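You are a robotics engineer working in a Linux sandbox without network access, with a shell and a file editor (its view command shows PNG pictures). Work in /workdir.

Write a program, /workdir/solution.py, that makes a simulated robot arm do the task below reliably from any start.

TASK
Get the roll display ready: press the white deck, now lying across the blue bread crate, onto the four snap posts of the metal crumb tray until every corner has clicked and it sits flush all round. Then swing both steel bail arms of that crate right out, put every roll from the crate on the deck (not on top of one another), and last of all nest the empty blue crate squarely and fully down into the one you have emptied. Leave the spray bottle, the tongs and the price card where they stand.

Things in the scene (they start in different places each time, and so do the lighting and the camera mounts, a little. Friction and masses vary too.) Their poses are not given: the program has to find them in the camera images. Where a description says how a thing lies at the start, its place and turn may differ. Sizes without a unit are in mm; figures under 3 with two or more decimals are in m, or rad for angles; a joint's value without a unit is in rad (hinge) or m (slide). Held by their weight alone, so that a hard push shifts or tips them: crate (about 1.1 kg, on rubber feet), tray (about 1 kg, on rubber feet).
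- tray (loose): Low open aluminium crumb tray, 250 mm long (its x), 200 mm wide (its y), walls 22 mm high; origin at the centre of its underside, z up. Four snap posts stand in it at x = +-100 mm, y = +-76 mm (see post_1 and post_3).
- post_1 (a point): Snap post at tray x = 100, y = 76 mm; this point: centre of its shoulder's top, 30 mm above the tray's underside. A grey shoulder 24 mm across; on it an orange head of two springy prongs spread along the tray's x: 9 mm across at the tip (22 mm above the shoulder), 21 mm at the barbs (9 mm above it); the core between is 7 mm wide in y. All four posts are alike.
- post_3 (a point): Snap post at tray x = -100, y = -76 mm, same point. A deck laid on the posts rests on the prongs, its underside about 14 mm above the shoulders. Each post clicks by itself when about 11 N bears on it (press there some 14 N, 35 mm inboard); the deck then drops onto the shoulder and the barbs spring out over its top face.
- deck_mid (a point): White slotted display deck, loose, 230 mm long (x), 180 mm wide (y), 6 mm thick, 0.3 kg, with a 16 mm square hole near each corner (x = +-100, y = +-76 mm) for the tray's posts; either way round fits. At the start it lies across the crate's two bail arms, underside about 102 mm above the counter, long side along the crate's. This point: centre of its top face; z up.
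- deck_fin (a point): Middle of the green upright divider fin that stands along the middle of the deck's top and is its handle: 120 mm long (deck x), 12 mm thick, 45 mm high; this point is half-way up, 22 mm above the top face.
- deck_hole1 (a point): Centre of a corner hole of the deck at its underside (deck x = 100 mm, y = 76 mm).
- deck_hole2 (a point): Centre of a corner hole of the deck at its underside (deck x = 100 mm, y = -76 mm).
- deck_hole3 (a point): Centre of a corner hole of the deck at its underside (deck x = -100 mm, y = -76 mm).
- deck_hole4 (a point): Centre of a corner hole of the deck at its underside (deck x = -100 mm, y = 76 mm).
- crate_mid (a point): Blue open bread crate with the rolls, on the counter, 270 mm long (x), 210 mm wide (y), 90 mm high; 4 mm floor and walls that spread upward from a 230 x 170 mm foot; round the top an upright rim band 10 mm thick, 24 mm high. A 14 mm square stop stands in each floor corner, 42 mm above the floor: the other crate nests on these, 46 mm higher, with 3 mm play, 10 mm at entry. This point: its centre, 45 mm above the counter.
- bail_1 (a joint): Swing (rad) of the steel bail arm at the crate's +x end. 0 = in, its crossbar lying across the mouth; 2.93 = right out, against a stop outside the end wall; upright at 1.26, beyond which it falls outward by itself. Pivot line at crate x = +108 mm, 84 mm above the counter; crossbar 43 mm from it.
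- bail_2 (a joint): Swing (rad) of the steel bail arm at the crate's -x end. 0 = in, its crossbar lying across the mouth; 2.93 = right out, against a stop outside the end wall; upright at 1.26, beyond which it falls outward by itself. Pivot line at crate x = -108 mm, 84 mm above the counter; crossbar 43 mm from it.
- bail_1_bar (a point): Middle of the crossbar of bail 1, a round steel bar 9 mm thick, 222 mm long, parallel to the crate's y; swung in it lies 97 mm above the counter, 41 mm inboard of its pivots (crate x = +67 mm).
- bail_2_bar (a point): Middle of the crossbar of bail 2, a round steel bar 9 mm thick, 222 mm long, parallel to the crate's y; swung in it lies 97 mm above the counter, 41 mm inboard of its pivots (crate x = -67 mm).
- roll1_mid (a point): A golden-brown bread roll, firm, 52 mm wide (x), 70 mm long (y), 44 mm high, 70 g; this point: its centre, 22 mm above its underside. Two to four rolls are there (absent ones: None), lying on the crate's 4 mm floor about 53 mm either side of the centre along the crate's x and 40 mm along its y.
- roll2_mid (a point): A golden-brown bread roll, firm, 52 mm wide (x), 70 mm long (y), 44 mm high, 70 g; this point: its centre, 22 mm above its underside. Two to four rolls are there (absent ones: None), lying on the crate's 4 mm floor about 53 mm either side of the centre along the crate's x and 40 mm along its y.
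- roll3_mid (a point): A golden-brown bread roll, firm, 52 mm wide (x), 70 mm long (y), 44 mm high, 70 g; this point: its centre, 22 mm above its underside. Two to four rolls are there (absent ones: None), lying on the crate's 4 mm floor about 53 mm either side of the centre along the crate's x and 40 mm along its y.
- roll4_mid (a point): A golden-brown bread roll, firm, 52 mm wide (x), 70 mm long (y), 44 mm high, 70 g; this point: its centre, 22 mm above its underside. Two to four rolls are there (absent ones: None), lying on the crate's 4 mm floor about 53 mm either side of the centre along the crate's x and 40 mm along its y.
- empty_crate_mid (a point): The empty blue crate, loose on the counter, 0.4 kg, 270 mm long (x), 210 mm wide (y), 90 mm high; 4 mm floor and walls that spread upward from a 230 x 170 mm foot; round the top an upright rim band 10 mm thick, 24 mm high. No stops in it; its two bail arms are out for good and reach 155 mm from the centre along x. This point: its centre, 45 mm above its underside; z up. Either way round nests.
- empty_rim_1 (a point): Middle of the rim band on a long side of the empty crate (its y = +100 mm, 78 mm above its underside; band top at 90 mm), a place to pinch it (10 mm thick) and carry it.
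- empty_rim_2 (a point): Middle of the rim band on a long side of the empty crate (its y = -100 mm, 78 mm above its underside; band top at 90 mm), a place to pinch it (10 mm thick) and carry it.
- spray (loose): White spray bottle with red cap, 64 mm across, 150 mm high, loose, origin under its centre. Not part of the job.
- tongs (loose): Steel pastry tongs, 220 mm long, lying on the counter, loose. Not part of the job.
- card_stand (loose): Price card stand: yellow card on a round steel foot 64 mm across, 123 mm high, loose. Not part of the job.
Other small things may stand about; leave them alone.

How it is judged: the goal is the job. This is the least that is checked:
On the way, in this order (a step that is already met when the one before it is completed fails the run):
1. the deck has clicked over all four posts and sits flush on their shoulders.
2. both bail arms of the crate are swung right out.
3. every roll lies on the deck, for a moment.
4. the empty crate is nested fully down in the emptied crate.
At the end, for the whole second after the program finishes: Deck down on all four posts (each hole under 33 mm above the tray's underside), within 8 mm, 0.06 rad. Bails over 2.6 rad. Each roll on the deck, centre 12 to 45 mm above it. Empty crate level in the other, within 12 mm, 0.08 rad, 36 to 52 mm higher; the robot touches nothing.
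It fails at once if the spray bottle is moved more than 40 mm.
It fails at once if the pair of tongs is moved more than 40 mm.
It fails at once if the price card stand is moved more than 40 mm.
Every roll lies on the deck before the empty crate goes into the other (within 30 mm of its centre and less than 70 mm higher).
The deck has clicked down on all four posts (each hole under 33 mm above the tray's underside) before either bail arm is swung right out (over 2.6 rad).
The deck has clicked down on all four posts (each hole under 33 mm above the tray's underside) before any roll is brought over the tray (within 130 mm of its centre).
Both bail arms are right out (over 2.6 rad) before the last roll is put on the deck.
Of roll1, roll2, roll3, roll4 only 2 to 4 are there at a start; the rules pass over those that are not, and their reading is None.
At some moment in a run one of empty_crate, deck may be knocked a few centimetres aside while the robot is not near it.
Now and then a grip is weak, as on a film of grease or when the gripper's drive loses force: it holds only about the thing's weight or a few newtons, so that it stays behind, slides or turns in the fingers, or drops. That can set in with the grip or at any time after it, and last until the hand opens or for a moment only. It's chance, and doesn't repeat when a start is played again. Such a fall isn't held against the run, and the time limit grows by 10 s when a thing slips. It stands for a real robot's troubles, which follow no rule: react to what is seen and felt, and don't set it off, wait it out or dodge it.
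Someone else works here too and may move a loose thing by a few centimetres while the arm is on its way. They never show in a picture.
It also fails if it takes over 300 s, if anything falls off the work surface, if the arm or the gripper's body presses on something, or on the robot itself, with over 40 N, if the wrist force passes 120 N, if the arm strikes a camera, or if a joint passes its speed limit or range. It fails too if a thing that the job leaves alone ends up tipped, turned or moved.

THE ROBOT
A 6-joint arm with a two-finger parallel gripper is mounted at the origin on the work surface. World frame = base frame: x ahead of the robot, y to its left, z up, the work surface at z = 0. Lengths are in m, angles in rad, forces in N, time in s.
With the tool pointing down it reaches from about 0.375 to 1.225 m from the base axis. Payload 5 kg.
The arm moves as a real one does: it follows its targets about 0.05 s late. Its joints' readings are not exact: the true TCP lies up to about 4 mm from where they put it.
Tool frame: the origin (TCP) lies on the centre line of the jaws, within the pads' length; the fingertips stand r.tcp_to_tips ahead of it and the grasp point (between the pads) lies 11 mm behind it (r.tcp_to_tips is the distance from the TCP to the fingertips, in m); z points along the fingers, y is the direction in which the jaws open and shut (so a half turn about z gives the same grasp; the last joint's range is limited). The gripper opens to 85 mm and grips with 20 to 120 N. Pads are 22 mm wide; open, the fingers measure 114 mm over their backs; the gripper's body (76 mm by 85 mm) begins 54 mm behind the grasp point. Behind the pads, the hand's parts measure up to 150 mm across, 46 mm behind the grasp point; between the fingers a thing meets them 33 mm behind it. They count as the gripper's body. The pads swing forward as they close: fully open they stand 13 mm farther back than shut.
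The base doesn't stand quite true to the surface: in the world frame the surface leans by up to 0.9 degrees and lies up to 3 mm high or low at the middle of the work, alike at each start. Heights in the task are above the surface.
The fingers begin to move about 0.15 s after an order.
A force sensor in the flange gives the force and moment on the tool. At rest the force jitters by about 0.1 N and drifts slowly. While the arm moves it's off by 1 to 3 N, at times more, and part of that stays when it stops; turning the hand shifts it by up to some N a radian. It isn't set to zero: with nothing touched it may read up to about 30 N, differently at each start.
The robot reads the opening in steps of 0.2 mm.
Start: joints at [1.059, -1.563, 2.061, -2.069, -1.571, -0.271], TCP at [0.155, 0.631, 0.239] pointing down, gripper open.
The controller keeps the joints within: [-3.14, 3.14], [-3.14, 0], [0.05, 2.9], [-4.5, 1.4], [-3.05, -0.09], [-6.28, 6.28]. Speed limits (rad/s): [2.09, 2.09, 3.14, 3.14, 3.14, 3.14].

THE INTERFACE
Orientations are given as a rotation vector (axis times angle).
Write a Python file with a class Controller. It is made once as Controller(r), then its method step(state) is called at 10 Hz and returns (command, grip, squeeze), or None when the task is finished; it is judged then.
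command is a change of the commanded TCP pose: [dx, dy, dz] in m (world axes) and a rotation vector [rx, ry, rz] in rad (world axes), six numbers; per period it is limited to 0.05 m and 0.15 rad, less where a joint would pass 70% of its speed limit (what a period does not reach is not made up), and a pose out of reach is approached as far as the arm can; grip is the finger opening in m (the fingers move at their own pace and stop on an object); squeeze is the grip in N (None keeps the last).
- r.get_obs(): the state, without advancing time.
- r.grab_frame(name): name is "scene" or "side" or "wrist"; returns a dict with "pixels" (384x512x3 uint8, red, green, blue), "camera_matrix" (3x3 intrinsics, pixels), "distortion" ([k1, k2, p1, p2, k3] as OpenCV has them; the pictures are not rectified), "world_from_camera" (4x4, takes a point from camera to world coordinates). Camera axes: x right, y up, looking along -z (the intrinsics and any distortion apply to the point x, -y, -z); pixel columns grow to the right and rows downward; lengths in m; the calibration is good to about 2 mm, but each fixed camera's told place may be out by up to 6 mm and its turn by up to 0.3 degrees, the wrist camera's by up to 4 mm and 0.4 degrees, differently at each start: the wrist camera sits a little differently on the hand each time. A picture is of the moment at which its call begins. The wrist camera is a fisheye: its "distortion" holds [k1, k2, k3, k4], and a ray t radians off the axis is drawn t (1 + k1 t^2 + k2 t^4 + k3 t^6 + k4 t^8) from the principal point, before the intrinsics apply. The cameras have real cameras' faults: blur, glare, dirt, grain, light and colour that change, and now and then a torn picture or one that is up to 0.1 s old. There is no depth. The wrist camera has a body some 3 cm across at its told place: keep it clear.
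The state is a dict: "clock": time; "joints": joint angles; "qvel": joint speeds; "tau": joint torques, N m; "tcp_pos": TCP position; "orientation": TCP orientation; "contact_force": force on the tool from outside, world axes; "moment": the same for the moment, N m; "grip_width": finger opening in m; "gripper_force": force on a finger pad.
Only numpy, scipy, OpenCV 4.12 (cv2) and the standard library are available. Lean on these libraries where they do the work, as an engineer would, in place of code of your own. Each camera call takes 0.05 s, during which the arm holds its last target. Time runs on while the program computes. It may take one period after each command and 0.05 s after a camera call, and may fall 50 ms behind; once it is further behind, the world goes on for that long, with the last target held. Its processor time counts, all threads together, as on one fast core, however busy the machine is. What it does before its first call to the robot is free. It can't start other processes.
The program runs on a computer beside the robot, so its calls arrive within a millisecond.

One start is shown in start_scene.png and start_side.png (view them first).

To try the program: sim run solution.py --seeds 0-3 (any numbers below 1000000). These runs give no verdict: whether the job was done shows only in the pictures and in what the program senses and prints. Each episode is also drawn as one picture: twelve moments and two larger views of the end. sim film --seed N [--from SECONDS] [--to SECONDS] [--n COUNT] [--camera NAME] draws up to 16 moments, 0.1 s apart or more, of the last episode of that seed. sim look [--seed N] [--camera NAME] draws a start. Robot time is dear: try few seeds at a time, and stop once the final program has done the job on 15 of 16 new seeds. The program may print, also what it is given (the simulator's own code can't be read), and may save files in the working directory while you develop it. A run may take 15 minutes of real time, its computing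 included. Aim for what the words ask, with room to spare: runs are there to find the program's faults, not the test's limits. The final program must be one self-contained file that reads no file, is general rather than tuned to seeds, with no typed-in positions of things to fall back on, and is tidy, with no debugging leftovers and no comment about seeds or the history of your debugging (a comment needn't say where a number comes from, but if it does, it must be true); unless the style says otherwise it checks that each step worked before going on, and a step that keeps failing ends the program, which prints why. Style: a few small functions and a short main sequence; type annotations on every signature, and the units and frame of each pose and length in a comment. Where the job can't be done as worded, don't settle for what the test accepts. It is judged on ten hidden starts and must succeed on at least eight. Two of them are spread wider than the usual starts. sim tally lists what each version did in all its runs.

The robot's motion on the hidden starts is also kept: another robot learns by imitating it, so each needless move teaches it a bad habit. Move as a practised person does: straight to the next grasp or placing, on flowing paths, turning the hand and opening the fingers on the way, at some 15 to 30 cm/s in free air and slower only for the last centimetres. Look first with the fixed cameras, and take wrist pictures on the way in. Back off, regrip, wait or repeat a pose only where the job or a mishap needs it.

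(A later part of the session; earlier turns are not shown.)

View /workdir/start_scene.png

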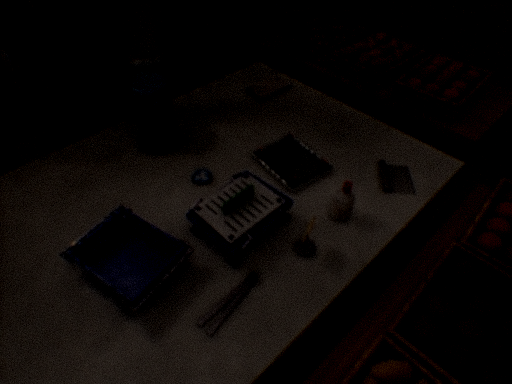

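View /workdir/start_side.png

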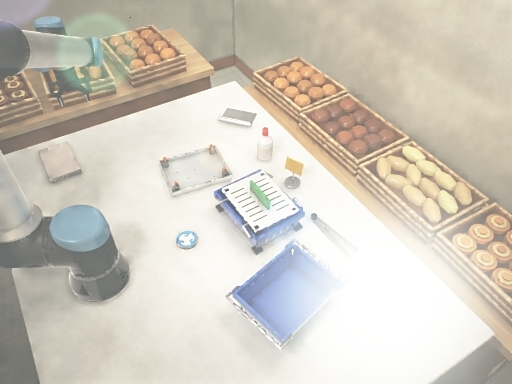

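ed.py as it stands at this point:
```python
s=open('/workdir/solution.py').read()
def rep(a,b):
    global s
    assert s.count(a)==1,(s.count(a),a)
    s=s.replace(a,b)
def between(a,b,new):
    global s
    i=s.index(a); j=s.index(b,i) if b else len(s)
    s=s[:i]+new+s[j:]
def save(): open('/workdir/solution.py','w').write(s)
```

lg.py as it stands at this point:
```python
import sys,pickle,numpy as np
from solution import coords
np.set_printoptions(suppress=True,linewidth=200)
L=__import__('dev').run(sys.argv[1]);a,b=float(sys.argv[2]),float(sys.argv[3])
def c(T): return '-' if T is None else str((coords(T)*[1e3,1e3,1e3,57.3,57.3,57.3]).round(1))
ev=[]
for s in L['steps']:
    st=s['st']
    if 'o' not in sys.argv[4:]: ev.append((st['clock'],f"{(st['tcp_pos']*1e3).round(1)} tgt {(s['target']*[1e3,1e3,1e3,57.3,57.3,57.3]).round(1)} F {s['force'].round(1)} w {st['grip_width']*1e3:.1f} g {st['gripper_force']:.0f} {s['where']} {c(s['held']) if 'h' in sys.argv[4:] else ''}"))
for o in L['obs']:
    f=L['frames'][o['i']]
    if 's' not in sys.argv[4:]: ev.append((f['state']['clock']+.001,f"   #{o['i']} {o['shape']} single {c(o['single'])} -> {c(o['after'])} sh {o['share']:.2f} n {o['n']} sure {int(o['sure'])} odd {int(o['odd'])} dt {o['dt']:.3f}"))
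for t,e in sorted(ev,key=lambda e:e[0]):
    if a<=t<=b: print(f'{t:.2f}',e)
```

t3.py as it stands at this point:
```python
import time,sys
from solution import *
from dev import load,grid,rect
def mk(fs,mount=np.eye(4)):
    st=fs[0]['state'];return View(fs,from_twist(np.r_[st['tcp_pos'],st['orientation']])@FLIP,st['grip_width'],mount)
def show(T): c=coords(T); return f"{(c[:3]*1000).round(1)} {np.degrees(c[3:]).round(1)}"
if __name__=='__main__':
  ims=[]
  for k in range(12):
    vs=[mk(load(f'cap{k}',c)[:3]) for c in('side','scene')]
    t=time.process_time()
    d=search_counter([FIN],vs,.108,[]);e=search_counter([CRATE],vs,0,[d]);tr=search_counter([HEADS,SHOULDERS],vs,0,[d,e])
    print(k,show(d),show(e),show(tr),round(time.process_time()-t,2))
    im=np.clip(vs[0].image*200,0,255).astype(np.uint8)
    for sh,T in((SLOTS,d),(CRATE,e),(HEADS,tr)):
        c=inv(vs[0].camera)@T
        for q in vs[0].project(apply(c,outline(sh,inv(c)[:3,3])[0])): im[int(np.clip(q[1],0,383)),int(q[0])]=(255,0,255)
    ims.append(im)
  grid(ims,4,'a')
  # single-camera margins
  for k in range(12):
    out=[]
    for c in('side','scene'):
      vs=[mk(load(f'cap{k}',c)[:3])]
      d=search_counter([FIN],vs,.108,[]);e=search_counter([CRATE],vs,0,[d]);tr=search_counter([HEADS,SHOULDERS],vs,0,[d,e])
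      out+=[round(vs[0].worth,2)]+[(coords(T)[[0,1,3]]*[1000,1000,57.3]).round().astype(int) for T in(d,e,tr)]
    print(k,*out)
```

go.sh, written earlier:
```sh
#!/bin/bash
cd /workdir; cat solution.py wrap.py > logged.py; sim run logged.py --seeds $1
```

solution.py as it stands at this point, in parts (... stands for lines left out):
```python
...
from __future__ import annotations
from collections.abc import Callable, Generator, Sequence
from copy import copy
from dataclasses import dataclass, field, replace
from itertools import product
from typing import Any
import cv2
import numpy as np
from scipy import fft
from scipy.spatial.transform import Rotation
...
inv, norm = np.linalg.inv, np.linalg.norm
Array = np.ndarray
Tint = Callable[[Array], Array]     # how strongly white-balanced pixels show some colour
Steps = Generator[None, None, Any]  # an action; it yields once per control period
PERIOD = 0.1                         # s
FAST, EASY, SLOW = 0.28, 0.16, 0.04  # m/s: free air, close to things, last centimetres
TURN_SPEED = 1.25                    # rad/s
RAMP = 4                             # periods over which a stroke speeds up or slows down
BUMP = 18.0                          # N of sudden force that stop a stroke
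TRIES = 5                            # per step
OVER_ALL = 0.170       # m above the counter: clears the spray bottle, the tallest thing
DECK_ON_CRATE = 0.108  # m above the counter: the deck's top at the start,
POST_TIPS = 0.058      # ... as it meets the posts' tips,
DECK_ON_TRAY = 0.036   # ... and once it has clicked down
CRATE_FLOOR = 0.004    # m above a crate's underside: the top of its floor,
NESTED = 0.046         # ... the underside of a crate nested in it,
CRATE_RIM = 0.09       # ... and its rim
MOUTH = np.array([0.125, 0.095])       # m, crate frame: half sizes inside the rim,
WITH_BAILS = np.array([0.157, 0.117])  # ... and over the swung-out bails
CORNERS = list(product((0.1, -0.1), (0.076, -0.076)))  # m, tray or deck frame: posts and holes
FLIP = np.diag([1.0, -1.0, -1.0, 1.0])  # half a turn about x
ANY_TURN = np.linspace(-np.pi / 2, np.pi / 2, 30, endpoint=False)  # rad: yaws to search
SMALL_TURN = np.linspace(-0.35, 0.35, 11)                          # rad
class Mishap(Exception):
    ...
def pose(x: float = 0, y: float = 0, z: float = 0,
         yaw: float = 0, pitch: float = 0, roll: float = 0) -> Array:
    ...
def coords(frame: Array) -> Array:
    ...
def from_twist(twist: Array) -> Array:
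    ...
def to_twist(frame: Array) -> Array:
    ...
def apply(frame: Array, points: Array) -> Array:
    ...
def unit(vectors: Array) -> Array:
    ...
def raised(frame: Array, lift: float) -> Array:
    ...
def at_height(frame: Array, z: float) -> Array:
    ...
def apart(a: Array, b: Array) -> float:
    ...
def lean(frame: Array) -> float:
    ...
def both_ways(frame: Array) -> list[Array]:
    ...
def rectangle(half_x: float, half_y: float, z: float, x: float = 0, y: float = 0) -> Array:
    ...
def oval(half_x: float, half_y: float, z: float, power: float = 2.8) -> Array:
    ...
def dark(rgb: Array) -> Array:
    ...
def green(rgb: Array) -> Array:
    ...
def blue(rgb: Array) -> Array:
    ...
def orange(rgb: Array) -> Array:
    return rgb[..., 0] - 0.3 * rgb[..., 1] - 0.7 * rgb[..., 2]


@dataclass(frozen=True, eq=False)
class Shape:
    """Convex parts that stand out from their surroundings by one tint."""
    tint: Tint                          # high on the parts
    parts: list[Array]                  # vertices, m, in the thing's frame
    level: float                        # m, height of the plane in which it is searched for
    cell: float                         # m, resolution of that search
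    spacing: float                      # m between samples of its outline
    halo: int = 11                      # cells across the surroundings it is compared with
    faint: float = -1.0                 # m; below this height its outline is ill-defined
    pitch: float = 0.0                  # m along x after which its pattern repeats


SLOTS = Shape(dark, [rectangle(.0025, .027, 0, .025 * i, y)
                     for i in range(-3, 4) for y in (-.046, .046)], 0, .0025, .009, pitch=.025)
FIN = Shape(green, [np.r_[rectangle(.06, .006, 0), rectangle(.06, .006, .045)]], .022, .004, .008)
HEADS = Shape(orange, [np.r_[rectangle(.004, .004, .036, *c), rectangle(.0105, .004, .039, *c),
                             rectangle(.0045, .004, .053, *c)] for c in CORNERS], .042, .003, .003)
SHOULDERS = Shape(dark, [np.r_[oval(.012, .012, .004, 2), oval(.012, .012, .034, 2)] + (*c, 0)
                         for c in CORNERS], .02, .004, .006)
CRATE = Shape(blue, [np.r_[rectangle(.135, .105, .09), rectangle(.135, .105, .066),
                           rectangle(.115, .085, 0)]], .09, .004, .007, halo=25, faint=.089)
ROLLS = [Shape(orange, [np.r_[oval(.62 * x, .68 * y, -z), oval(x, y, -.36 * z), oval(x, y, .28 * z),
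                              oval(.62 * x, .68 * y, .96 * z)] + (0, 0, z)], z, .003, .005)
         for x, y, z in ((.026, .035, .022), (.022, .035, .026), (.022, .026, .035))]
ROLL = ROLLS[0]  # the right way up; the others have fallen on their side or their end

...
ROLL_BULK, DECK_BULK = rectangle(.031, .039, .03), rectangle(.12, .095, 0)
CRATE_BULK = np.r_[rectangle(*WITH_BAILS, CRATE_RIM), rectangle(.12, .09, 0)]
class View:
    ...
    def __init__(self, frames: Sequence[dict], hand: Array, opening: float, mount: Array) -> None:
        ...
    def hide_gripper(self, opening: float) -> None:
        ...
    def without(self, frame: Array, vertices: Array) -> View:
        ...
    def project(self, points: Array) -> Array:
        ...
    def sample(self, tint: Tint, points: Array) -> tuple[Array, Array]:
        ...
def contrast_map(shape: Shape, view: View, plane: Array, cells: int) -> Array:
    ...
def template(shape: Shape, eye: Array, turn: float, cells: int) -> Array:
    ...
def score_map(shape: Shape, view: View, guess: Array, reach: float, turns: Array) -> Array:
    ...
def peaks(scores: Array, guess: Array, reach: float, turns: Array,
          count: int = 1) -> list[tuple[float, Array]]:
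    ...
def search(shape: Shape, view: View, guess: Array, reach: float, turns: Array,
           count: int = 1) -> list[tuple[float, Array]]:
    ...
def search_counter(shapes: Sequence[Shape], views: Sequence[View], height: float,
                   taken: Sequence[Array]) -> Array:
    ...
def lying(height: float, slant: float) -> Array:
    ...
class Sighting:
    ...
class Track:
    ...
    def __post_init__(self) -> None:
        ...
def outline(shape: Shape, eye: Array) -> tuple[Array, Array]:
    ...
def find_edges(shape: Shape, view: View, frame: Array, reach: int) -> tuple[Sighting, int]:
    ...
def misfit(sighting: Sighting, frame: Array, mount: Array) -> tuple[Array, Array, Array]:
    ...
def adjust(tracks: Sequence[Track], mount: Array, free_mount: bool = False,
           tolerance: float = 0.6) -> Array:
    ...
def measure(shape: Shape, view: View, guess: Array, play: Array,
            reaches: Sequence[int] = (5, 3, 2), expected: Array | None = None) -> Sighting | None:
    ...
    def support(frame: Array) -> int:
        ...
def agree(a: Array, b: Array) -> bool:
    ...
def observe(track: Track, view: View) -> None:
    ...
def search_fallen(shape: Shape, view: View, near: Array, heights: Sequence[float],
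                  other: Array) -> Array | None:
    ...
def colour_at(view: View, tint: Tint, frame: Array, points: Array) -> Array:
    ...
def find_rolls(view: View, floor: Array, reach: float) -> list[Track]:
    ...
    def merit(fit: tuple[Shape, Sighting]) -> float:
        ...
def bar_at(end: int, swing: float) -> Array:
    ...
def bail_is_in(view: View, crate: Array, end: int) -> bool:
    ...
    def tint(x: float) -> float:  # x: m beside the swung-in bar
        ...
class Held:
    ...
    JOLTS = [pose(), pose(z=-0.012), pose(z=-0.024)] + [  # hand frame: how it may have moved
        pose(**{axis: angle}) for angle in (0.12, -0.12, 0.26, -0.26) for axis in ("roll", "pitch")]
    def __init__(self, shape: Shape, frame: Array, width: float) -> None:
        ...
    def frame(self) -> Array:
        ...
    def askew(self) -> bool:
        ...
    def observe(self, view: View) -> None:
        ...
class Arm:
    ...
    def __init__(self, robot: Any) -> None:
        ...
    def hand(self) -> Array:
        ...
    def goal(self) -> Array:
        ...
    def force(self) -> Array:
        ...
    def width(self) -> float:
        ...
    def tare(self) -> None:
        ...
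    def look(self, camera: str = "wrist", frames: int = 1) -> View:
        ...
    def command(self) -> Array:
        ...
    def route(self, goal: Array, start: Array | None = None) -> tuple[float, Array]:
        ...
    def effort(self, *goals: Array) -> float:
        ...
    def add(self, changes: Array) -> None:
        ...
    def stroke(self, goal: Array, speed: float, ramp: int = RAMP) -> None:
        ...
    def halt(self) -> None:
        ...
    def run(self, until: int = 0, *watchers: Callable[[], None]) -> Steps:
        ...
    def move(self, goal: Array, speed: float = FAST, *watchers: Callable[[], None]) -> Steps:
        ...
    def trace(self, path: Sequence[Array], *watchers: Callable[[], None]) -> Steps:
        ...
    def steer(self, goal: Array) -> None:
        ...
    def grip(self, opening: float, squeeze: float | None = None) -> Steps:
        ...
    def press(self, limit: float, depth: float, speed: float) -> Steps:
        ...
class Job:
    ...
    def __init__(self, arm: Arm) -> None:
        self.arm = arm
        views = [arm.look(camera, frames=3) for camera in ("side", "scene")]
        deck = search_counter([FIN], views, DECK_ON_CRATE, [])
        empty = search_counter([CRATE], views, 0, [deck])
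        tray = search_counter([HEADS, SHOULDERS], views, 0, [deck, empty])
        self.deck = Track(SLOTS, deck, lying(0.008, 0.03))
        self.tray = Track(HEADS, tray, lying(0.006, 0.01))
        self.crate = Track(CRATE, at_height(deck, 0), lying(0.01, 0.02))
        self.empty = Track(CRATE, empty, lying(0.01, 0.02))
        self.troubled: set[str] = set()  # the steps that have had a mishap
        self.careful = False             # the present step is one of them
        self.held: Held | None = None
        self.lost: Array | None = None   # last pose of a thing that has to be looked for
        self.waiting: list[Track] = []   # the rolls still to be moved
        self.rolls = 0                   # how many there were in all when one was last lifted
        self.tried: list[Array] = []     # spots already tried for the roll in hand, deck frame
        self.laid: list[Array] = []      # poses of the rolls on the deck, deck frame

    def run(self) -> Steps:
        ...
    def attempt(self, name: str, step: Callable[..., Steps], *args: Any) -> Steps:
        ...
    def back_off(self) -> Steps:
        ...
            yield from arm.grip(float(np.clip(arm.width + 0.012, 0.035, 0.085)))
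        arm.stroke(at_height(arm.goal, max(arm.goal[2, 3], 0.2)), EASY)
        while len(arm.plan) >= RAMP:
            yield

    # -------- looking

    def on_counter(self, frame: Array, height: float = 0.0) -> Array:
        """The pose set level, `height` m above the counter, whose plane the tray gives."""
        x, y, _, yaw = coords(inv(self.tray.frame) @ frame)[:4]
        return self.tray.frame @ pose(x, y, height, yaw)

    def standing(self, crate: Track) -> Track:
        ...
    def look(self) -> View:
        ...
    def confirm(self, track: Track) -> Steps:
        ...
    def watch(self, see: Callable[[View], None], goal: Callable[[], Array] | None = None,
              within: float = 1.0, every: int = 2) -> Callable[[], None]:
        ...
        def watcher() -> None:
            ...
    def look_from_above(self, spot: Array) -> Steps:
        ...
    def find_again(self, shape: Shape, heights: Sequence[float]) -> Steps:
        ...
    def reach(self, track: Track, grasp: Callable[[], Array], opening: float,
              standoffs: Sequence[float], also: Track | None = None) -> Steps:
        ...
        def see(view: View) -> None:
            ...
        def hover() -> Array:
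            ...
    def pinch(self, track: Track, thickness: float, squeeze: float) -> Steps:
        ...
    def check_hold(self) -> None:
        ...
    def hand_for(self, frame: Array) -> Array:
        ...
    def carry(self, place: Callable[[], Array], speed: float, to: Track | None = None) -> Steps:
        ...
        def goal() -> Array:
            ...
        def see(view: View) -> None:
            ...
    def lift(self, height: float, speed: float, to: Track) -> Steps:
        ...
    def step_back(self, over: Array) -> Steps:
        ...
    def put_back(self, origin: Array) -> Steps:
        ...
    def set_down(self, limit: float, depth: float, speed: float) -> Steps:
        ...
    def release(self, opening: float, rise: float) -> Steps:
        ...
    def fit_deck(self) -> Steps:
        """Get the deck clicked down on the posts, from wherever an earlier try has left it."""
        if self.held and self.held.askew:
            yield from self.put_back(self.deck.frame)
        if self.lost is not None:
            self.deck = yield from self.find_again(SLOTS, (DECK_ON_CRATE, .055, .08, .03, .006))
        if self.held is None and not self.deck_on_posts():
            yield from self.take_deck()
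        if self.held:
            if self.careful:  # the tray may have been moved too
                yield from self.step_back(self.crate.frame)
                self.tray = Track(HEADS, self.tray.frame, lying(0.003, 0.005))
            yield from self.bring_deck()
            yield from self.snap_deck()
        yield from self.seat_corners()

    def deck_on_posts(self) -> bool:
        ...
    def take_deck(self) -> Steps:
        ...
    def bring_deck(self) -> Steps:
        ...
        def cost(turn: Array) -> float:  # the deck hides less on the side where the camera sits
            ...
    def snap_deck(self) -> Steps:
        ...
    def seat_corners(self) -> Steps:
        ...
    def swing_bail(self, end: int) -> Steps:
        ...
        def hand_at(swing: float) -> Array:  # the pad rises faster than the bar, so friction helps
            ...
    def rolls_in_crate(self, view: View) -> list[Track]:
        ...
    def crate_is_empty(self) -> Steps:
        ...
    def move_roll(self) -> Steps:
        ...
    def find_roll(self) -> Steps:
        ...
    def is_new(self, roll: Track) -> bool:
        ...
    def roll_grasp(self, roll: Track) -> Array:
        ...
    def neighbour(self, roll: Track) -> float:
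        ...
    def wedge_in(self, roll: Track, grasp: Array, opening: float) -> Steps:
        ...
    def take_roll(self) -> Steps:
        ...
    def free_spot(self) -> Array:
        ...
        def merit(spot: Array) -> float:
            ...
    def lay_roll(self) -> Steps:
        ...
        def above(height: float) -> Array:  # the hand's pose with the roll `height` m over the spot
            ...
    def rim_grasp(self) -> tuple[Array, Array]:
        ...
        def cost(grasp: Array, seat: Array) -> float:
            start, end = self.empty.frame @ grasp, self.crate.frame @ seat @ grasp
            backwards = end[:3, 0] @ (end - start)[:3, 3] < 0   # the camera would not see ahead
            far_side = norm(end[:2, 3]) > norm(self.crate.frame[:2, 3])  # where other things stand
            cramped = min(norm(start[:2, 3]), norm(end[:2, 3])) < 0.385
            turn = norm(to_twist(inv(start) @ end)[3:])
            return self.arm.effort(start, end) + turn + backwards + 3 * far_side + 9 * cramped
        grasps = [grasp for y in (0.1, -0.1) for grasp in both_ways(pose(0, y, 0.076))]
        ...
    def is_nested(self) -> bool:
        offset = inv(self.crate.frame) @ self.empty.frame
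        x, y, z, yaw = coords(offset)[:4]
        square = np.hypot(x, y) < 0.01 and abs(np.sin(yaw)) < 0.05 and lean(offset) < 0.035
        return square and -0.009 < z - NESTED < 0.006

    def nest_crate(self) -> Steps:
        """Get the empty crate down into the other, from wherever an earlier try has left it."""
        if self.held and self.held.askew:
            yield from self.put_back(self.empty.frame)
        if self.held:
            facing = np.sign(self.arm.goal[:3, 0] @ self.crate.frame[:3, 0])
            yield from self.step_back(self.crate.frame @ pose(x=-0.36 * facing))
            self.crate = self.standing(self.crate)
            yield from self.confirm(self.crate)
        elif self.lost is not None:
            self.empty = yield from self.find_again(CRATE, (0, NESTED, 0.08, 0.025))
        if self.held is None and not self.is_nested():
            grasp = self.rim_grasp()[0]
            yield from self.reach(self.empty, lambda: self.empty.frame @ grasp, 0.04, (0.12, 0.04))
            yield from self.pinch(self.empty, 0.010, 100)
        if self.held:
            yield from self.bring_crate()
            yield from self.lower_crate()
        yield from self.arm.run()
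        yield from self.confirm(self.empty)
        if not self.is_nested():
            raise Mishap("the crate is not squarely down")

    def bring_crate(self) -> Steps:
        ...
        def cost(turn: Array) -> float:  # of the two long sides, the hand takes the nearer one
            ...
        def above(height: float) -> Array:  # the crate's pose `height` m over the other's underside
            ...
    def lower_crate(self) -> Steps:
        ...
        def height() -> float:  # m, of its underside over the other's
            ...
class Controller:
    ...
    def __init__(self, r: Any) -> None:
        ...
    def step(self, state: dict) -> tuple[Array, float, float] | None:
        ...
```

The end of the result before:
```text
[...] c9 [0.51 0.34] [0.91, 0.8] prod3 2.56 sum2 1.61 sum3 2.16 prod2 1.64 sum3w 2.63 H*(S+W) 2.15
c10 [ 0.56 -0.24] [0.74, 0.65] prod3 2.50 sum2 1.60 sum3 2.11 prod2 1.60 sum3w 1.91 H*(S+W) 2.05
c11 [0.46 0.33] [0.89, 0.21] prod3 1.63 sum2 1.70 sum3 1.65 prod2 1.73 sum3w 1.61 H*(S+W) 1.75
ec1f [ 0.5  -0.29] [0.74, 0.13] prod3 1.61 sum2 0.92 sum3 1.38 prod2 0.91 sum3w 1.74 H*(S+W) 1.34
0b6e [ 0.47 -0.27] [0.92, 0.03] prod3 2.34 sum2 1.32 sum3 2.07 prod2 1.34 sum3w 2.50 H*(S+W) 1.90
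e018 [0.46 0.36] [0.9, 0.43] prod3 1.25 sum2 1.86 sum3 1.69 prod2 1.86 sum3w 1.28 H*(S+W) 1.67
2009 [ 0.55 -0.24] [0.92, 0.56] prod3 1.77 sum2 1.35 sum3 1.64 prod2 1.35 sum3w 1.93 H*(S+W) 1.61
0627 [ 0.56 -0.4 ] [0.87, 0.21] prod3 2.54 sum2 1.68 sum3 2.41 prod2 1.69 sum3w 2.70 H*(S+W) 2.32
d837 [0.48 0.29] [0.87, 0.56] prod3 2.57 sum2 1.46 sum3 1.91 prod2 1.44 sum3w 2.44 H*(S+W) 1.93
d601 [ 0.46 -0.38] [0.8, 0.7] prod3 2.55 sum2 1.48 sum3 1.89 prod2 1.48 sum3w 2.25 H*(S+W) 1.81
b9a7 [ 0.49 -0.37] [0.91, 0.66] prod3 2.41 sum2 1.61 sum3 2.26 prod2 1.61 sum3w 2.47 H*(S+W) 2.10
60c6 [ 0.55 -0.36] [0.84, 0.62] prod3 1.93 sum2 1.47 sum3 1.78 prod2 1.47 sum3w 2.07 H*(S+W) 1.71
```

```bash
cd /workdir && cat > e4.py <<'E'
from ed import *
rep('''CRATE = Shape(blue''','''WALLS = Shape(dark, [np.r_[rectangle(hx, hy, .004, x, y), rectangle(hx, hy, .022, x, y)]
                     for i in (1, -1) for hx, hy, x, y in ((.125, .003, 0, i * .1),
                                                           (.003, .1, i * .125, 0))], .012, .004, .006)
CRATE = Shape(blue''')
between("WALLS = Shape(","CRATE = Shape(blue",'''WALLS = Shape(dark, [np.r_[wall, wall + (0, 0, .018)] for i in (1, -1) for wall in (
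    rectangle(.125, .003, .004, y=i * .1), rectangle(.003, .1, .004, i * .125))], .012, .004, .006)
''')
rep('''SLOTS = Shape(dark''','''# The deck has SLOTS and a FIN; the tray has WALLS, and posts with HEADS on SHOULDERS.
SLOTS = Shape(dark''')
between('''        views = [arm.look(camera''','''        self.crate = Track(CRATE, at_height(deck''','''        self.views = [arm.look(camera, frames=3) for camera in ("side", "scene")]
        deck = search_counter([FIN], self.views, DECK_ON_CRATE, [])
        empty = search_counter([CRATE], self.views, 0, [deck])
        self.taken = [deck, empty]       # poses at which the tray is not to be searched for
        self.tray = self.search_tray()
        self.deck = Track(SLOTS, deck, lying(0.008, 0.03))
''')
rep('''    def on_counter(self''','''    def search_tray(self) -> Track:
        """The best match for the tray in the fixed cameras' pictures that is yet to be tried."""
        self.taken.append(search_counter([HEADS, SHOULDERS, WALLS], self.views, 0, self.taken))
        return Track(HEADS, self.taken[-1], lying(0.006, 0.01))

    def on_counter(self''')
rep('''                self.tray = Track(HEADS, self.tray.frame, lying(0.003, 0.005))
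''','''                moved = Track(HEADS, self.tray.frame, lying(0.003, 0.005))
                self.tray = moved if self.tray.sightings else self.search_tray()
''')
rep("lean(offset) < 0.035","lean(offset) < 0.06")
rep('''            turn = norm(to_twist(inv(start) @ end)[3:])
            return self.arm.effort(start, end) + turn + backwards + 3 * far_side + 9 * cramped
''','''            finger = apply(inv(self.crate.frame) @ self.empty.frame, 1.35 * grasp[:3, 3])
            cramped |= np.all(np.abs(finger[:2]) < WITH_BAILS + 0.02)  # it could meet the other's bail
            turn = norm(to_twist(inv(start) @ end)[3:])
            return self.arm.effort(start, end) + turn + backwards + 3 * far_side + 9 * cramped
''')
rep('''            cramped |= np.all(np.abs(finger[:2]) < WITH_BAILS + 0.02)  # it could meet the other's bail
''','''            cramped |= np.all(np.abs(finger[:2]) < WITH_BAILS + 0.02)  # the outer one meets a bail
''')
rep('''            finger = apply(inv(self.crate.frame) @ self.empty.frame, 1.35 * grasp[:3, 3])
            cramped |= np.all(np.abs(finger[:2]) < WITH_BAILS + 0.02)  # the outer one meets a bail
''','''            outer_finger = apply(inv(self.crate.frame) @ self.empty.frame, 1.35 * grasp[:3, 3])
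            blocked = np.all(np.abs(outer_finger[:2]) < WITH_BAILS + 0.02)  # by the other crate
''')
rep("            return self.arm.effort(start, end) + turn + backwards + 3 * far_side + 9 * cramped","            return (self.arm.effort(start, end) + turn + backwards + 3 * far_side\n                    + 9 * cramped + 12 * blocked)")
rep("self.empty.frame @ grasp, 0.04, (0.12, 0.04))","self.empty.frame @ grasp, 0.036, (0.12, 0.04))")
save()
E
python3 e4.py; awk 'length>100{print FNR": "$0}' solution.py; ./go.sh 209,212,213,215-219 | grep -v "drawn\|mount"
```

```text
seed 209: ran (48.16 s, 0.36 s of it while the program computed)
  peaks (forces smoothed over 0.04 s; joint_speed as a share of its limit): {'wrist_N': 58.9, 'joint_speed': 0.56}
  printed:
    log 0b6e
seed 212: ran (54.81 s, 0.61 s of it while the program computed)
  peaks (forces smoothed over 0.04 s; joint_speed as a share of its limit): {'wrist_N': 55.49, 'joint_speed': 0.5}
  printed:
    log ec1f
seed 213: ran (60.97 s, 0.67 s of it while the program computed)
  peaks (forces smoothed over 0.04 s; joint_speed as a share of its limit): {'wrist_N': 55.99, 'joint_speed': 0.52}
  printed:
    log d837
    38.0 s, trying to move a roll: it slipped out of the fingers
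seed 215: ran (50.46 s, 0.56 s of it while the program computed)
  peaks (forces smoothed over 0.04 s; joint_speed as a share of its limit): {'wrist_N': 57.41, 'joint_speed': 0.58}; upsets: ['tray was moved 25 mm at 8.8 s']
  printed:
    log 8ab9
seed 216: ran (65.5 s, 0.45 s of it while the program computed)
  peaks (forces smoothed over 0.04 s; joint_speed as a share of its limit): {'wrist_N': 58.14, 'joint_speed': 0.58}; upsets: ['tray was moved 17 mm at 8.2 s', 'deck knocked at 19.5 s']
  printed:
    log 19e0
seed 217: ran (47.68 s, 0.43 s of it while the program computed)
  peaks (forces smoothed over 0.04 s; joint_speed as a share of its limit): {'wrist_N': 52.4, 'joint_speed': 0.53}; upsets: ['empty_crate knocked at 21.2 s']
  printed:
    log 659b
seed 218: ran (56.47 s, 0.32 s of it while the program computed)
  peaks (forces smoothed over 0.04 s; joint_speed as a share of its limit): {'wrist_N': 53.82, 'joint_speed': 0.59}; upsets: ['tray was moved 30 mm at 7.9 s', 'deck knocked at 15.1 s']
  printed:
    log 3945
    46.9 s, trying to nest the empty crate: the crate is not squarely down
seed 219: ran (64.68 s, 0.33 s of it while the program computed)
  peaks (forces smoothed over 0.04 s; joint_speed as a share of its limit): {'wrist_N': 52.05, 'joint_speed': 0.59}; upsets: ['tray was moved 19 mm at 8.0 s', 'deck knocked at 16.3 s']
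  printed:
    log 2b6e
8 run
```

```bash
cd /workdir && python3 lg.py 3945 38 57 h | ./sq | cut -c1-200 | awk '/#/||NR%3==0'; python3 lg.py d837 36.5 38.2 s h | ./sq | cut -c1-200; cat > fin.py <<'E'
import sys,glob,numpy as np,dev
from solution import *
from t3 import show
np.set_printoptions(suppress=True)
for h in sys.argv[1:] or [f[-8:-4] for f in glob.glob('data/run_*.pkl')]:
    L=dev.run(h); S=L['steps']
    for i,s in enumerate(S):
        if 'lower_crate/release' in s['where'] and 'lower_crate/release' not in S[i-1]['where']:
            F=np.array([t['force'] for t in S[i-15:i+1]]); o=[o for o in L['obs'] if o['i']>=s['nf']][1]
            print(h,'%.1f'%s['st']['clock'],'z %.1f'%(s['st']['tcp_pos'][2]*1e3),'F',s['force'].round(1),'held',show(S[i-1]['held']),'seen',show(o['after']))
E
python3 fin.py
```

```text
38.17 #81 crate [397.6 366.2 -1. 20.3 -0.1 -0. ] -> [400.5 359.6 -0.8 20.2 -0.1 0. ] sh 0.99 n 83 sure 1 odd 0
38.32 #82 crate [400.9 360. -0.3 20.4 -0.1 -0. ] -> [400.6 359.6 -0.5 20.2 -0.1 0. ] sh 1.00 n 89 sure 1 odd 0
38.47 [367.1 450.6 193.4] tgt [365.8 453.3 183.6 -159.8 0.1 -0. ] F [-3.2 -0.9 2. ] w 36.1 g 0 /reach/move/run -
38.47 #83 crate [401. 359.6 -0.6 20.4 -0.1 -0. ] -> [400.6 359.7 -0.3 20.2 -0.1 0. ] sh 1.00 n 89 sure 1 odd 0
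38.72 [366. 453.5 177.3] tgt [365.8 453.3 155.8 -159.8 0.1 -0. ] F [-4.2 -0.1 1. ] w 36.1 g 0 /reach/move/run -
38.72 #84 crate [401. 359.3 -0.8 20.4 -0.1 -0. ] -> [400.7 359.8 -0.1 20.3 -0.1 0.1] sh 1.00 n 88 sure 1 odd 0
38.97 [366. 453.4 147.2] tgt [365.9 453.4 125.5 -159.7 0.1 -0.1] F [-4.1 -0.7 1.1] w 36.1 g 0 /reach/move/run -
38.97 #85 crate [401.2 359. -1. 20.5 -0.1 -0. ] -> [400.8 359.8 0. 20.3 -0.2 0.1] sh 1.00 n 85 sure 1 odd 0
39.22 [365.9 453.4 118.5] tgt [365.9 453.4 101.1 -159.7 0.2 -0.1] F [-3.6 -0.8 1. ] w 36.1 g 0 /reach/move/run -
39.52 [365.8 453.3 86.9] tgt [365.9 453.4 78.6 -159.7 0.2 -0.1] F [-3.3 -0.7 1.8] w 36.1 g 0 /reach/run -
39.82 [365.8 453.4 75.9] tgt [365.9 453.4 76.1 -159.7 0.2 -0.1] F [-3.6 -0.8 1.3] w 30.1 g 0 /pinch/grip -
40.12 [366.5 453.7 76.7] tgt [365.9 453.4 82.6 -159.7 0.2 -0.1] F [-4.9 1.4 10.2] w 9.6 g 98 /bring_crate/lift/move/run [0.7 100. -76.5 180. 0.1 0. ]
40.22 #86 crate [615.2 -35.3 0.3 -88.8 -0.1 0.1] -> [600.5 -32.8 0.4 -87.5 -0.1 0. ] sh 0.71 n 92 sure 0 odd 1
40.37 [365.5 453.1 89. ] tgt [365.9 453.4 114.8 -159.7 0.2 -0.1] F [-4.3 -0.3 -4.1] w 8.0 g 138 /bring_crate/lift/move/run [0. 100.4 -78. -179.7 -0.4 0.6]
40.47 #87 crate [611.3 -30. 0.2 -89.4 -0.1 0.1] -> [610.9 -29.8 1.1 -89.2 -0.1 0.1] sh 0.72 n 74 sure 1 odd 0
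40.62 [365.3 453. 127.8] tgt [365.9 453.4 166.4 -159.7 0.2 -0.1] F [-3.6 -2.1 -5.3] w 8.0 g 138 /bring_crate/lift/move/run [0.1 100.2 -78.3 -179.7 -0.8 0.7]
40.72 #88 crate [610. -27. 0.5 -90. -0. -0. ] -> [607.9 -24.7 2.2 -89.5 -0.1 0.1] sh 0.87 n 77 sure 1 odd 0
40.87 [365.4 453.1 179.6] tgt [365.9 453.4 218. -159.7 0.2 -0.1] F [-4.4 -1.7 -5.3] w 8.0 g 138 /bring_crate/lift/move/run [0.5 101.1 -78.6 -179.8 -0.7 0.8]
40.97 #89 crate [605.1 -32. 0. -87.7 -0.1 0. ] -> [607.9 -24.7 2.2 -89.5 -0.1 0.1] sh 0.97 n 71 sure 0 odd 1
41.12 [366.5 449.8 228. ] tgt [371.1 434.2 249.8 -154.8 0.1 -0. ] F [-3.8 0.3 -4.6] w 8.0 g 138 /bring_crate/carry/move/run [0.4 101.2 -78.5 -179.8 -0.8 0.8]
41.12 #90 crate [604.7 -32.1 0. -87.6 -0.1 0. ] -> [605.5 -32.9 -0.1 -87.7 -0.1 0. ] sh 1.00 n 62 sure 1 odd 0
41.37 [373.9 423.8 253.1] tgt [383.2 389.2 255. -143.4 -0.2 0.2] F [-2.1 0.8 -2. ] w 8.0 g 138 /bring_crate/carry/move/run [-0.3 101.4 -77.5 -179.7 -1.1 0.7]
41.37 #91 crate - -> [605.5 -32.9 -0.1 -87.7 -0.1 0. ] sh 0.00 n 0 sure 0 odd 0
41.62 [386.8 375.2 254.2] tgt [396.9 337.7 253.3 -130.4 -0.5 0.3] F [-2.9 -0.8 -3.1] w 8.0 g 138 /bring_crate/carry/move/run [-0.4 101.5 -77.6 -179.6 -0.6 0.8]
41.62 #92 crate - -> [605.5 -32.9 -0.1 -87.7 -0.1 0. ] sh 0.00 n 0 sure 0 odd 0
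41.87 [400.5 323.6 252.6] tgt [411.2 286. 251.9 -117.3 -0.6 0.5] F [-1.1 -0.5 -0.9] w 8.0 g 138 /bring_crate/carry/move/run [-0.8 99.4 -77.2 -179.7 -0.9 0.7]
41.87 #93 crate - -> [605.5 -32.9 -0.1 -87.7 -0.1 0. ] sh 0.00 n 0 sure 0 odd 0
42.12 [415.2 271.9 251.2] tgt [426.1 234.5 250.7 -104.2 -0.8 0.7] F [-0.6 -1.1 -1.4] w 8.0 g 138 /bring_crate/carry/move/run [-0.8 99.4 -77.2 -179.7 -0.9 0.7]
42.12 #94 crate - -> [605.5 -32.9 -0.1 -87.7 -0.1 0. ] sh 0.00 n 0 sure 0 odd 0
42.37 [430.1 220.5 250. ] tgt [440.5 183.1 249.5 -92.7 -1.1 0.8] F [0.5 1.3 -4.3] w 8.0 g 138 /bring_crate/carry/move/run [-0.8 99.4 -77.2 -179.7 -0.9 0.7]
42.37 #95 crate - -> [605.5 -32.9 -0.1 -87.7 -0.1 0. ] sh 0.00 n 0 sure 0 odd 0
42.62 [444.1 169.2 248.8] tgt [454.4 131.8 248.4 -87.8 -1.2 0.9] F [1.2 -0.1 -3.1] w 8.0 g 138 /bring_crate/carry/move/run [-0.8 99.4 -77.2 -179.7 -0.9 0.7]
42.62 #96 crate - -> [605.5 -32.9 -0.1 -87.7 -0.1 0. ] sh 0.00 n 0 sure 0 odd 0
42.87 [457.9 117.9 247.7] tgt [468.2 80.4 247.3 -87.8 -1.2 0.9] F [0.7 0.6 -2.5] w 8.0 g 138 /bring_crate/carry/move/run [-0.8 99.4 -77.2 -179.7 -0.9 0.7]
42.87 #97 crate - -> [605.5 -32.9 -0.1 -87.7 -0.1 0. ] sh 0.00 n 0 sure 0 odd 0
43.12 [471.8 66.6 246.6] tgt [482. 29.1 246.2 -87.8 -1.2 0.9] F [0.5 0.7 -2.4] w 8.0 g 138 /bring_crate/carry/move/run [-0.8 99.4 -77.2 -179.7 -0.9 0.7]
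43.12 #98 crate - -> [605.5 -32.9 -0.1 -87.7 -0.1 0. ] sh 0.00 n 0 sure 0 odd 0
43.37 [485.6 15.3 245.5] tgt [494.2 -15.9 241.6 -87.8 -1.2 0.9] F [0.9 1. -2.3] w 8.0 g 138 /bring_crate/carry/move/run [-0.8 99.4 -77.2 -179.7 -0.9 0.7]
43.77 [498.6 -32.3 228.1] tgt [499.5 -35.3 208.8 -87.8 -1.2 0.9] F [1.5 0.5 -2.1] w 8.0 g 138 /bring_crate/carry/move/run [-0.8 99.4 -77.2 -179.7 -0.9 0.7]
44.17 [499.4 -35.3 188.2] tgt [499.6 -35.4 176.4 -87.8 -1.2 0.9] F [0.6 -0.3 -1.2] w 8.0 g 138 /lower_crate/set_down/run [-0.8 99.4 -77.2 -179.7 -0.9 0.7]
44.47 [499.3 -35.3 170.6] tgt [499.6 -35.5 166.4 -87.8 -1.2 0.9] F [0.7 -0. 0.6] w 8.0 g 138 /lower_crate/set_down/press [-0.8 99.4 -77.2 -179.7 -0.9 0.7]
44.77 [499.3 -35.3 161.1] tgt [499.6 -35.5 156.8 -87.8 -1.2 0.9] F [-0.4 -0.1 0.2] w 8.0 g 138 /lower_crate/set_down/press [-0.8 99.4 -77.2 -179.7 -0.9 0.7]
45.07 [499.3 -35.3 147.2] tgt [499.6 -35.5 138.8 -87.8 -1.2 0.9] F [0.3 0.2 -0.8] w 8.0 g 138 /lower_crate/press [-0.8 99.4 -77.2 -179.7 -0.9 0.7]
45.37 [499.3 -35.3 129.1] tgt [499.6 -35.5 125. -87.8 -1.2 0.9] F [0.1 -0.5 -0.3] w 8.0 g 138 /lower_crate/press [-0.8 99.4 -77.2 -179.7 -0.9 0.7]
45.67 [499.7 -35.5 122.2] tgt [499.6 -35.5 119.9 -87.8 -1.2 0.9] F [-2.1 -2. 9.3] w 8.0 g 139 /lower_crate/press [-0.8 99.4 -77.2 -179.7 -0.9 0.7]
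45.97 [501. -36. 122.1] tgt [500.4 -35.8 121.5 -87.8 -1.2 1. ] F [-10.2 -2. 23.9] w 13.9 g 10 /lower_crate/release/grip -
46.27 [500.2 -35.7 134.1] tgt [500.4 -35.8 159. -87.8 -1.2 1. ] F [0.9 -0.1 3.5] w 29.9 g 0 /lower_crate/release/move/run -
46.57 [500.7 -35.9 194.4] tgt [500.4 -35.8 215.2 -87.8 -1.2 1. ] F [0.7 -1. 2.9] w 29.9 g 0 /run -
46.77 #103 crate [613.8 -32.2 43.9 92.5 0.1 0.3] -> [613.8 -32.2 43.9 92.5 0.1 0.3] sh 1.00 n 88 sure 0 odd 0
46.92 #104 crate [613.8 -32. 44. 92.5 -0.1 0.3] -> [613.6 -32. 44.2 92.5 0. 0.4] sh 1.00 n 88 sure 1 odd 0
47.07 [500.5 -35.8 221.6] tgt [500.6 -35.8 221.7 -87.8 -1.2 1. ] F [-0.2 -0.9 3. ] w 29.9 g 0 back_off/grip -
47.37 [500.6 -35.8 221.7] tgt [507.3 -35.6 222.3 -87.8 -1.2 1. ] F [0.2 -0.5 3.3] w 42.0 g 0 /reach/move/run -
47.47 #105 crate [613.9 -32.2 43.6 92.5 0.1 0.2] -> [613.5 -32. 44.3 92.4 0.1 0.4] sh 0.89 n 89 sure 1 odd 0
47.62 [514.3 -35.2 222.8] tgt [540.7 -34.3 225.1 -87.7 -0.9 0.6] F [-1.1 0.2 2.6] w 36.1 g 0 /reach/move/run -
47.72 #106 crate [612.5 -31.4 44.5 93.1 -0.5 -2. ] -> [613.5 -32. 44.3 92.4 0.1 0.4] sh 1.00 n 82 sure 0 odd 1
47.87 [554.9 -33.6 226.3] tgt [594.2 -32.2 229.6 -87.6 -0.4 0. ] F [-2.4 0.6 2.9] w 36.1 g 0 /reach/move/run -
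47.97 #107 crate [612.4 -32. 44.4 92.9 0.3 -1.8] -> [612.2 -31.7 44.7 92.9 -0. -1.7] sh 0.98 n 83 sure 1 odd 0
48.12 [607.5 -31.5 231.2] tgt [643.5 -29.8 236. -87.3 -0.1 0.7] F [-1.6 0.2 2.8] w 36.1 g 0 /reach/move/run -
48.22 #108 crate [612.4 -32.2 45.3 92.9 0.8 -2. ] -> [612. -31.8 44.9 92.8 0.2 -1.4] sh 1.00 n 86 sure 1 odd 0
48.37 [656.9 -29.1 237.6] tgt [686.6 -27.4 241.8 -87.1 -0.1 1.5] F [-1.2 -0.8 3.3] w 36.1 g 0 /reach -
48.47 #109 crate [612.1 -31.6 47.4 93. 0.5 -1.6] -> [611.5 -31.6 45.4 92.7 0.2 -0.8] sh 0.91 n 105 sure 1 odd 0
48.62 [694.4 -26.9 242.1] tgt [709.5 -26.3 240.8 -87.3 -0.2 0.4] F [-1.3 -0.5 2.8] w 36.1 g 0 /reach/move/run -
48.62 #110 crate [610.6 -31.5 46.4 92.6 0. 0.1] -> [611.1 -31.5 46. 92.7 0.2 -0.4] sh 0.90 n 98 sure 1 odd 0
48.77 #111 crate [610.3 -31.5 46.2 92.5 -0.1 0.2] -> [610.9 -31.4 46.5 92.6 0.1 -0.3] sh 0.91 n 100 sure 1 odd 0
49.02 #112 crate [610.6 -31.4 46.7 92.5 -0.1 -0. ] -> [610.9 -31.4 46.8 92.6 0. -0.2] sh 0.98 n 100 sure 1 odd 0
49.27 #113 crate [610.8 -31.2 46.8 92.4 -0.2 -0.1] -> [610.8 -31.4 47. 92.5 -0. -0.1] sh 0.93 n 99 sure 1 odd 0
49.52 #114 crate [611. -31.2 47. 92.3 -0.3 -0.2] -> [610.9 -31.4 47.1 92.5 -0.1 -0.1] sh 0.93 n 98 sure 1 odd 0
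49.77 #115 crate [610.7 -31.2 46.6 92.3 -0.3 0.3] -> [610.9 -31.3 47.2 92.5 -0.1 -0.1] sh 0.91 n 95 sure 1 odd 0
50.12 [710.6 -27.2 165. ] tgt [710.7 -27.2 157.3 -87.5 0.1 0.1] F [-0.3 -0.6 2.9] w 36.1 g 0 /reach/move/run -
50.42 [710.7 -27.2 151.1] tgt [710.7 -27.2 145.3 -87.5 0.1 0.1] F [-0.2 -0.1 3.7] w 36.1 g 0 /reach/move/run -
50.72 [710.7 -27.2 139.1] tgt [710.7 -27.2 133.3 -87.5 0.1 0.1] F [-0.3 -0.1 3. ] w 36.1 g 0 /reach/move/run -
51.02 [710.7 -27.2 127.6] tgt [710.7 -27.2 124.3 -87.5 0.1 0.1] F [0.5 -1.1 4. ] w 36.1 g 0 /reach/run -
51.32 [710.7 -27.2 123.2] tgt [710.7 -27.2 123.3 -87.5 0.1 0.1] F [0.7 -1. 3.1] w 30.1 g 0 /pinch/grip -
51.62 [711.2 -27.4 124.1] tgt [710.7 -27.2 126.7 -87.5 0.1 0.1] F [-3.1 -0.8 15.8] w 8.0 g 109 /bring_crate/lift/move/run [-0.3 -100.6 -76.7 180. -0. 0.1]
51.72 #116 crate - -> [600.5 -32.8 0.4 -87.5 -0.1 0. ] sh 0.00 n 0 sure 0 odd 0
51.87 [710.3 -27.1 129.7] tgt [710.7 -27.2 143.4 -87.5 0.1 0.1] F [0.3 -0.6 -0.9] w 7.8 g 104 /bring_crate/lift/move/run [-0.3 -100.6 -76.7 180. -0. 0.1]
51.97 #117 crate - -> [600.5 -32.8 0.4 -87.5 -0.1 0. ] sh 0.00 n 0 sure 0 odd 0
52.12 [710.2 -27. 149.9] tgt [708.1 -27.3 166.2 -87.5 -0. 0.1] F [-1.2 0.2 -2.4] w 7.8 g 104 /bring_crate/carry/move/run [-0.3 -100.6 -76.7 180. -0. 0.1]
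52.47 [704. -27.5 173.6] tgt [700.2 -27.8 174.3 -87.5 -0.3 0.3] F [-0.9 -0.2 -0.6] w 7.8 g 104 /lower_crate/set_down/run [-0.3 -100.6 -76.7 180. -0. 0.1]
52.77 [700. -27.7 169.1] tgt [700.2 -27.8 164.7 -87.5 -0.3 0.3] F [0.3 -0.1 0.3] w 7.8 g 104 /lower_crate/set_down/press [-0.3 -100.6 -76.7 180. -0. 0.1]
53.07 [700. -27.7 159.5] tgt [700.2 -27.8 152.3 -87.5 -0.3 0.3] F [1. 0.2 -0.3] w 7.8 g 104 /lower_crate/press [-0.3 -100.6 -76.7 180. -0. 0.1]
53.37 [700.8 -27.8 143.3] tgt [700.6 -27.7 134.3 -87.5 -0.3 0.3] F [4.8 0.3 1.8] w 7.8 g 105 /lower_crate/press [-0.3 -100.6 -76.7 180. -0. 0.1]
53.67 [701.1 -27.7 127.3] tgt [701.2 -27.7 124.7 -87.5 -0.3 0.3] F [5.1 0.5 1.3] w 7.8 g 105 /lower_crate/press [-0.3 -100.6 -76.7 180. -0. 0.1]
53.97 [702.6 -27.8 123.6] tgt [702.6 -27.8 123.6 -87.5 -0.4 0.4] F [-7.7 5.1 39.3] w 8.0 g 110 /lower_crate/release/grip -
54.27 [702.7 -27.9 123.8] tgt [702.6 -27.8 129.9 -87.5 -0.4 0.4] F [0.2 -0.2 3.3] w 28.5 g 0 /lower_crate/release/move/run -
54.57 [702.4 -27.8 152.1] tgt [702.6 -27.8 186.1 -87.5 -0.4 0.4] F [0.3 0.8 2.7] w 29.9 g 0 /lower_crate/release/move/run -
54.87 [702.9 -27.9 212.2] tgt [702.6 -27.8 223.6 -87.5 -0.4 0.4] F [0.7 0.2 2.4] w 29.9 g 0 /run -
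54.97 #119 crate [603.3 -31.8 46.9 92.3 -0. -0.2] -> [603.3 -31.8 46.9 92.3 -0. -0.2] sh 1.00 n 95 sure 0 odd 0
55.12 [702.8 -27.9 223.9] tgt [702.6 -27.8 223.6 -87.5 -0.4 0.4] F [-0.2 0.2 2.4] w 29.9 g 0 -
55.12 #120 crate [603.4 -31.7 47.1 92.3 -0.1 -0.3] -> [603.4 -31.8 47. 92.3 -0.1 -0.2] sh 1.00 n 95 sure 1 odd 0
36.62 [607.7 -26.3 89.8] tgt [606.9 -30.6 70.8 -4.1 -0.1 -13.9] F [6.3 3. 1.5] w 72.0 g 0 /take_roll/reach/move/run -
36.73 [607.2 -29.3 76.5] tgt [606.7 -33.2 59.7 -3.8 -0.1 -13.9] F [6. 3.9 0.9] w 72.0 g 0 /take_roll/reach/move/run -
36.83 [606.8 -32. 64.7] tgt [606.5 -35.6 50. -3.8 -0.1 -13.9] F [6.4 3.4 0.3] w 72.0 g 0 /take_roll/reach/move/run -
36.92 [606.5 -34.5 54.3] tgt [606.4 -38. 40.3 -3.8 -0.1 -13.9] F [6.7 3.1 0.7] w 72.0 g 0 /take_roll/reach/move/run -
37.02 [606.4 -36.9 44.7] tgt [606.3 -39.8 33. -3.8 -0.1 -13.9] F [7.7 3.2 0.1] w 72.0 g 0 /take_roll/reach/run -
37.12 [606.2 -39. 36.2] tgt [606.2 -41. 28.2 -3.8 -0.1 -13.9] F [6.7 3.7 0.5] w 72.0 g 0 /take_roll/reach/run -
37.23 [606.1 -40.5 30.2] tgt [606.2 -41.6 25.7 -3.8 -0.1 -13.9] F [6.9 3.7 0.5] w 72.0 g 0 /take_roll/pinch/grip -
37.33 [606.1 -41.3 26.7] tgt [606.2 -41.6 25.7 -3.8 -0.1 -13.9] F [7.2 3.9 0.1] w 72.0 g 0 /take_roll/pinch/grip -
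37.42 [606. -41.6 25.6] tgt [606.2 -41.6 25.7 -3.8 -0.1 -13.9] F [6.6 3.4 0.3] w 66.2 g 0 /take_roll/pinch/grip -
37.52 [606.5 -41.7 26. ] tgt [606.2 -41.6 25.7 -3.8 -0.1 -13.9] F [5.1 3.8 9. ] w 57.4 g 24 /take_roll/pinch/grip -
37.62 [606.5 -41.7 26.1] tgt [606.3 -40. 32.1 -3.8 -0.1 -13.9] F [5.7 3.6 7.7] w 57.4 g 25 /take_roll/move/run [0. 0. -18. 90. 0. 0.]
37.73 [606. -40.7 28.9] tgt [606.4 -36.9 44.7 -3.8 -0.1 -13.9] F [7.5 4.1 -1. ] w 51.9 g 26 /take_roll/move/run [0. 0. -18. 90. 0. 0.]
37.83 [606.1 -38.3 38.5] tgt [606.7 -32.3 63.6 -3.8 -0.1 -13.9] F [7. 2.9 -1. ] w 51.9 g 3 /take_roll/move/run [0. 0. -18. 90. 0. 0.]
37.92 [606.4 -34.4 54.5] tgt [607.1 -26. 88.8 -3.8 -0.1 -13.9] F [6.1 3.1 -0.9] w 51.9 g 1 /take_roll/move/run [0. 0. -18. 90. 0. 0.]
38.02 [606.8 -28.9 76.9] tgt [606.8 -28.9 76.9 -3.8 -0.1 -13.9] F [7.8 3.8 0.5] w 41.6 g 0 back_off/grip -
38.12 [608.4 -27.7 84.2] tgt [606.8 -28.9 76.9 -3.8 -0.1 -13.9] F [7.3 3.4 2.6] w 25.8 g 0 back_off/grip -
ec1f 52.3 z 124.3 F [-7.1  1.  22.3] held [  0.4 100.1 -76.7] [-0.2  0.5 -0.1] seen [609.3 -20.9  47.5] [-84.9   0.   -0.7]
0b6e 45.7 z 124.5 F [-8.   2.2 23.8] held [  0.5 101.9 -77.5] [-179.9   -0.4    0.4] seen [546.7  75.   47.2] [80.8 -0.3  0.6]
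e018 54.2 z 124.7 F [-9.   1.9 26.1] held [  -1.6 -100.3  -78. ] [-0.7 -0.   0.2] seen [548.1 -44.6  46.8] [92.1 -0.  -0.5]
2009 53.1 z 124.3 F [-10.9   0.7  34.9] held [  0.9 101.6 -77.4] [-0.1  0.1 -0.2] seen [562.9 124.5  46.8] [-87.7  -0.2   0. ]
0627 61.5 z 125.7 F [-9.1  3.6 29. ] held [ -0.1 101.6 -78.5] [180.   -0.2   0.3] seen [628.4 -54.6  47.9] [90.7 -0.4 -0.4]
659b 45.2 z 122.6 F [-4.9  2.8 25. ] held [  0.8 101.2 -77.4] [179.9  -0.3   0.1] seen [ 509.5 -104.1   46.1] [92.9  0.4 -0.1]
d837 58.5 z 123.9 F [-10.1   2.6  32.6] held [ -2.  -99.1 -76.1] [-0.6  0.9  0.8] seen [568.   14.8  44.1] [88.3  2.  -0.1]
19e0 63.0 z 121.0 F [-13.8   1.3  40.9] held [  1.   95.6 -85. ] [-179.4   -0.5    3.2] seen [578.6  74.7  44.8] [91.4 -0.6 -0. ]
d601 61.2 z 124.4 F [-7.6  2.8 33. ] held [  2.3  99.6 -75.9] [ 0.6  0.4 -1.8] seen [536.7 -69.5  46.7] [-89.7   0.7  -1.4]
b9a7 46.2 z 122.4 F [-6.5  3.8 31.8] held [  0.2 101.9 -78. ] [-180.    -0.7    0.4] seen [ 591.4 -103.9   44.8] [96.9 -0.5  0. ]
60c6 48.1 z 123.9 F [-7.3  2.7 27.6] held [ -0.5  99.4 -77.7] [ 0.2  0.1 -0.6] seen [509.3  15.3  46.6] [-86.2   0.5   1. ]
2b6e 62.2 z 126.5 F [-6.   0.8 30.1] held [  1.7  99.8 -78. ] [-0.1 -0.4 -0.6] seen [532.2  51.3  49.5] [-81.    0.4   0.9]
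8ab9 48.0 z 123.0 F [-5.9 10.9 20.7] held [  0.3 -98.3 -78.2] [-179.9   -1.6   -0.9] seen [ 558.  -107.4   46. ] [-83.4  -0.2  -0.1]
3945 45.8 z 121.5 F [-10.4   2.2  37. ] held [ -0.8  99.4 -77.2] [-179.7   -0.9    0.7] seen [613.6 -32.   44.2] [92.5  0.   0.4]
3945 54.0 z 123.6 F [-7.7  5.1 39.3] held [  -0.3 -100.6  -76.7] [180.   -0.    0.1] seen [603.4 -31.8  47. ] [92.3 -0.1 -0.2]
```

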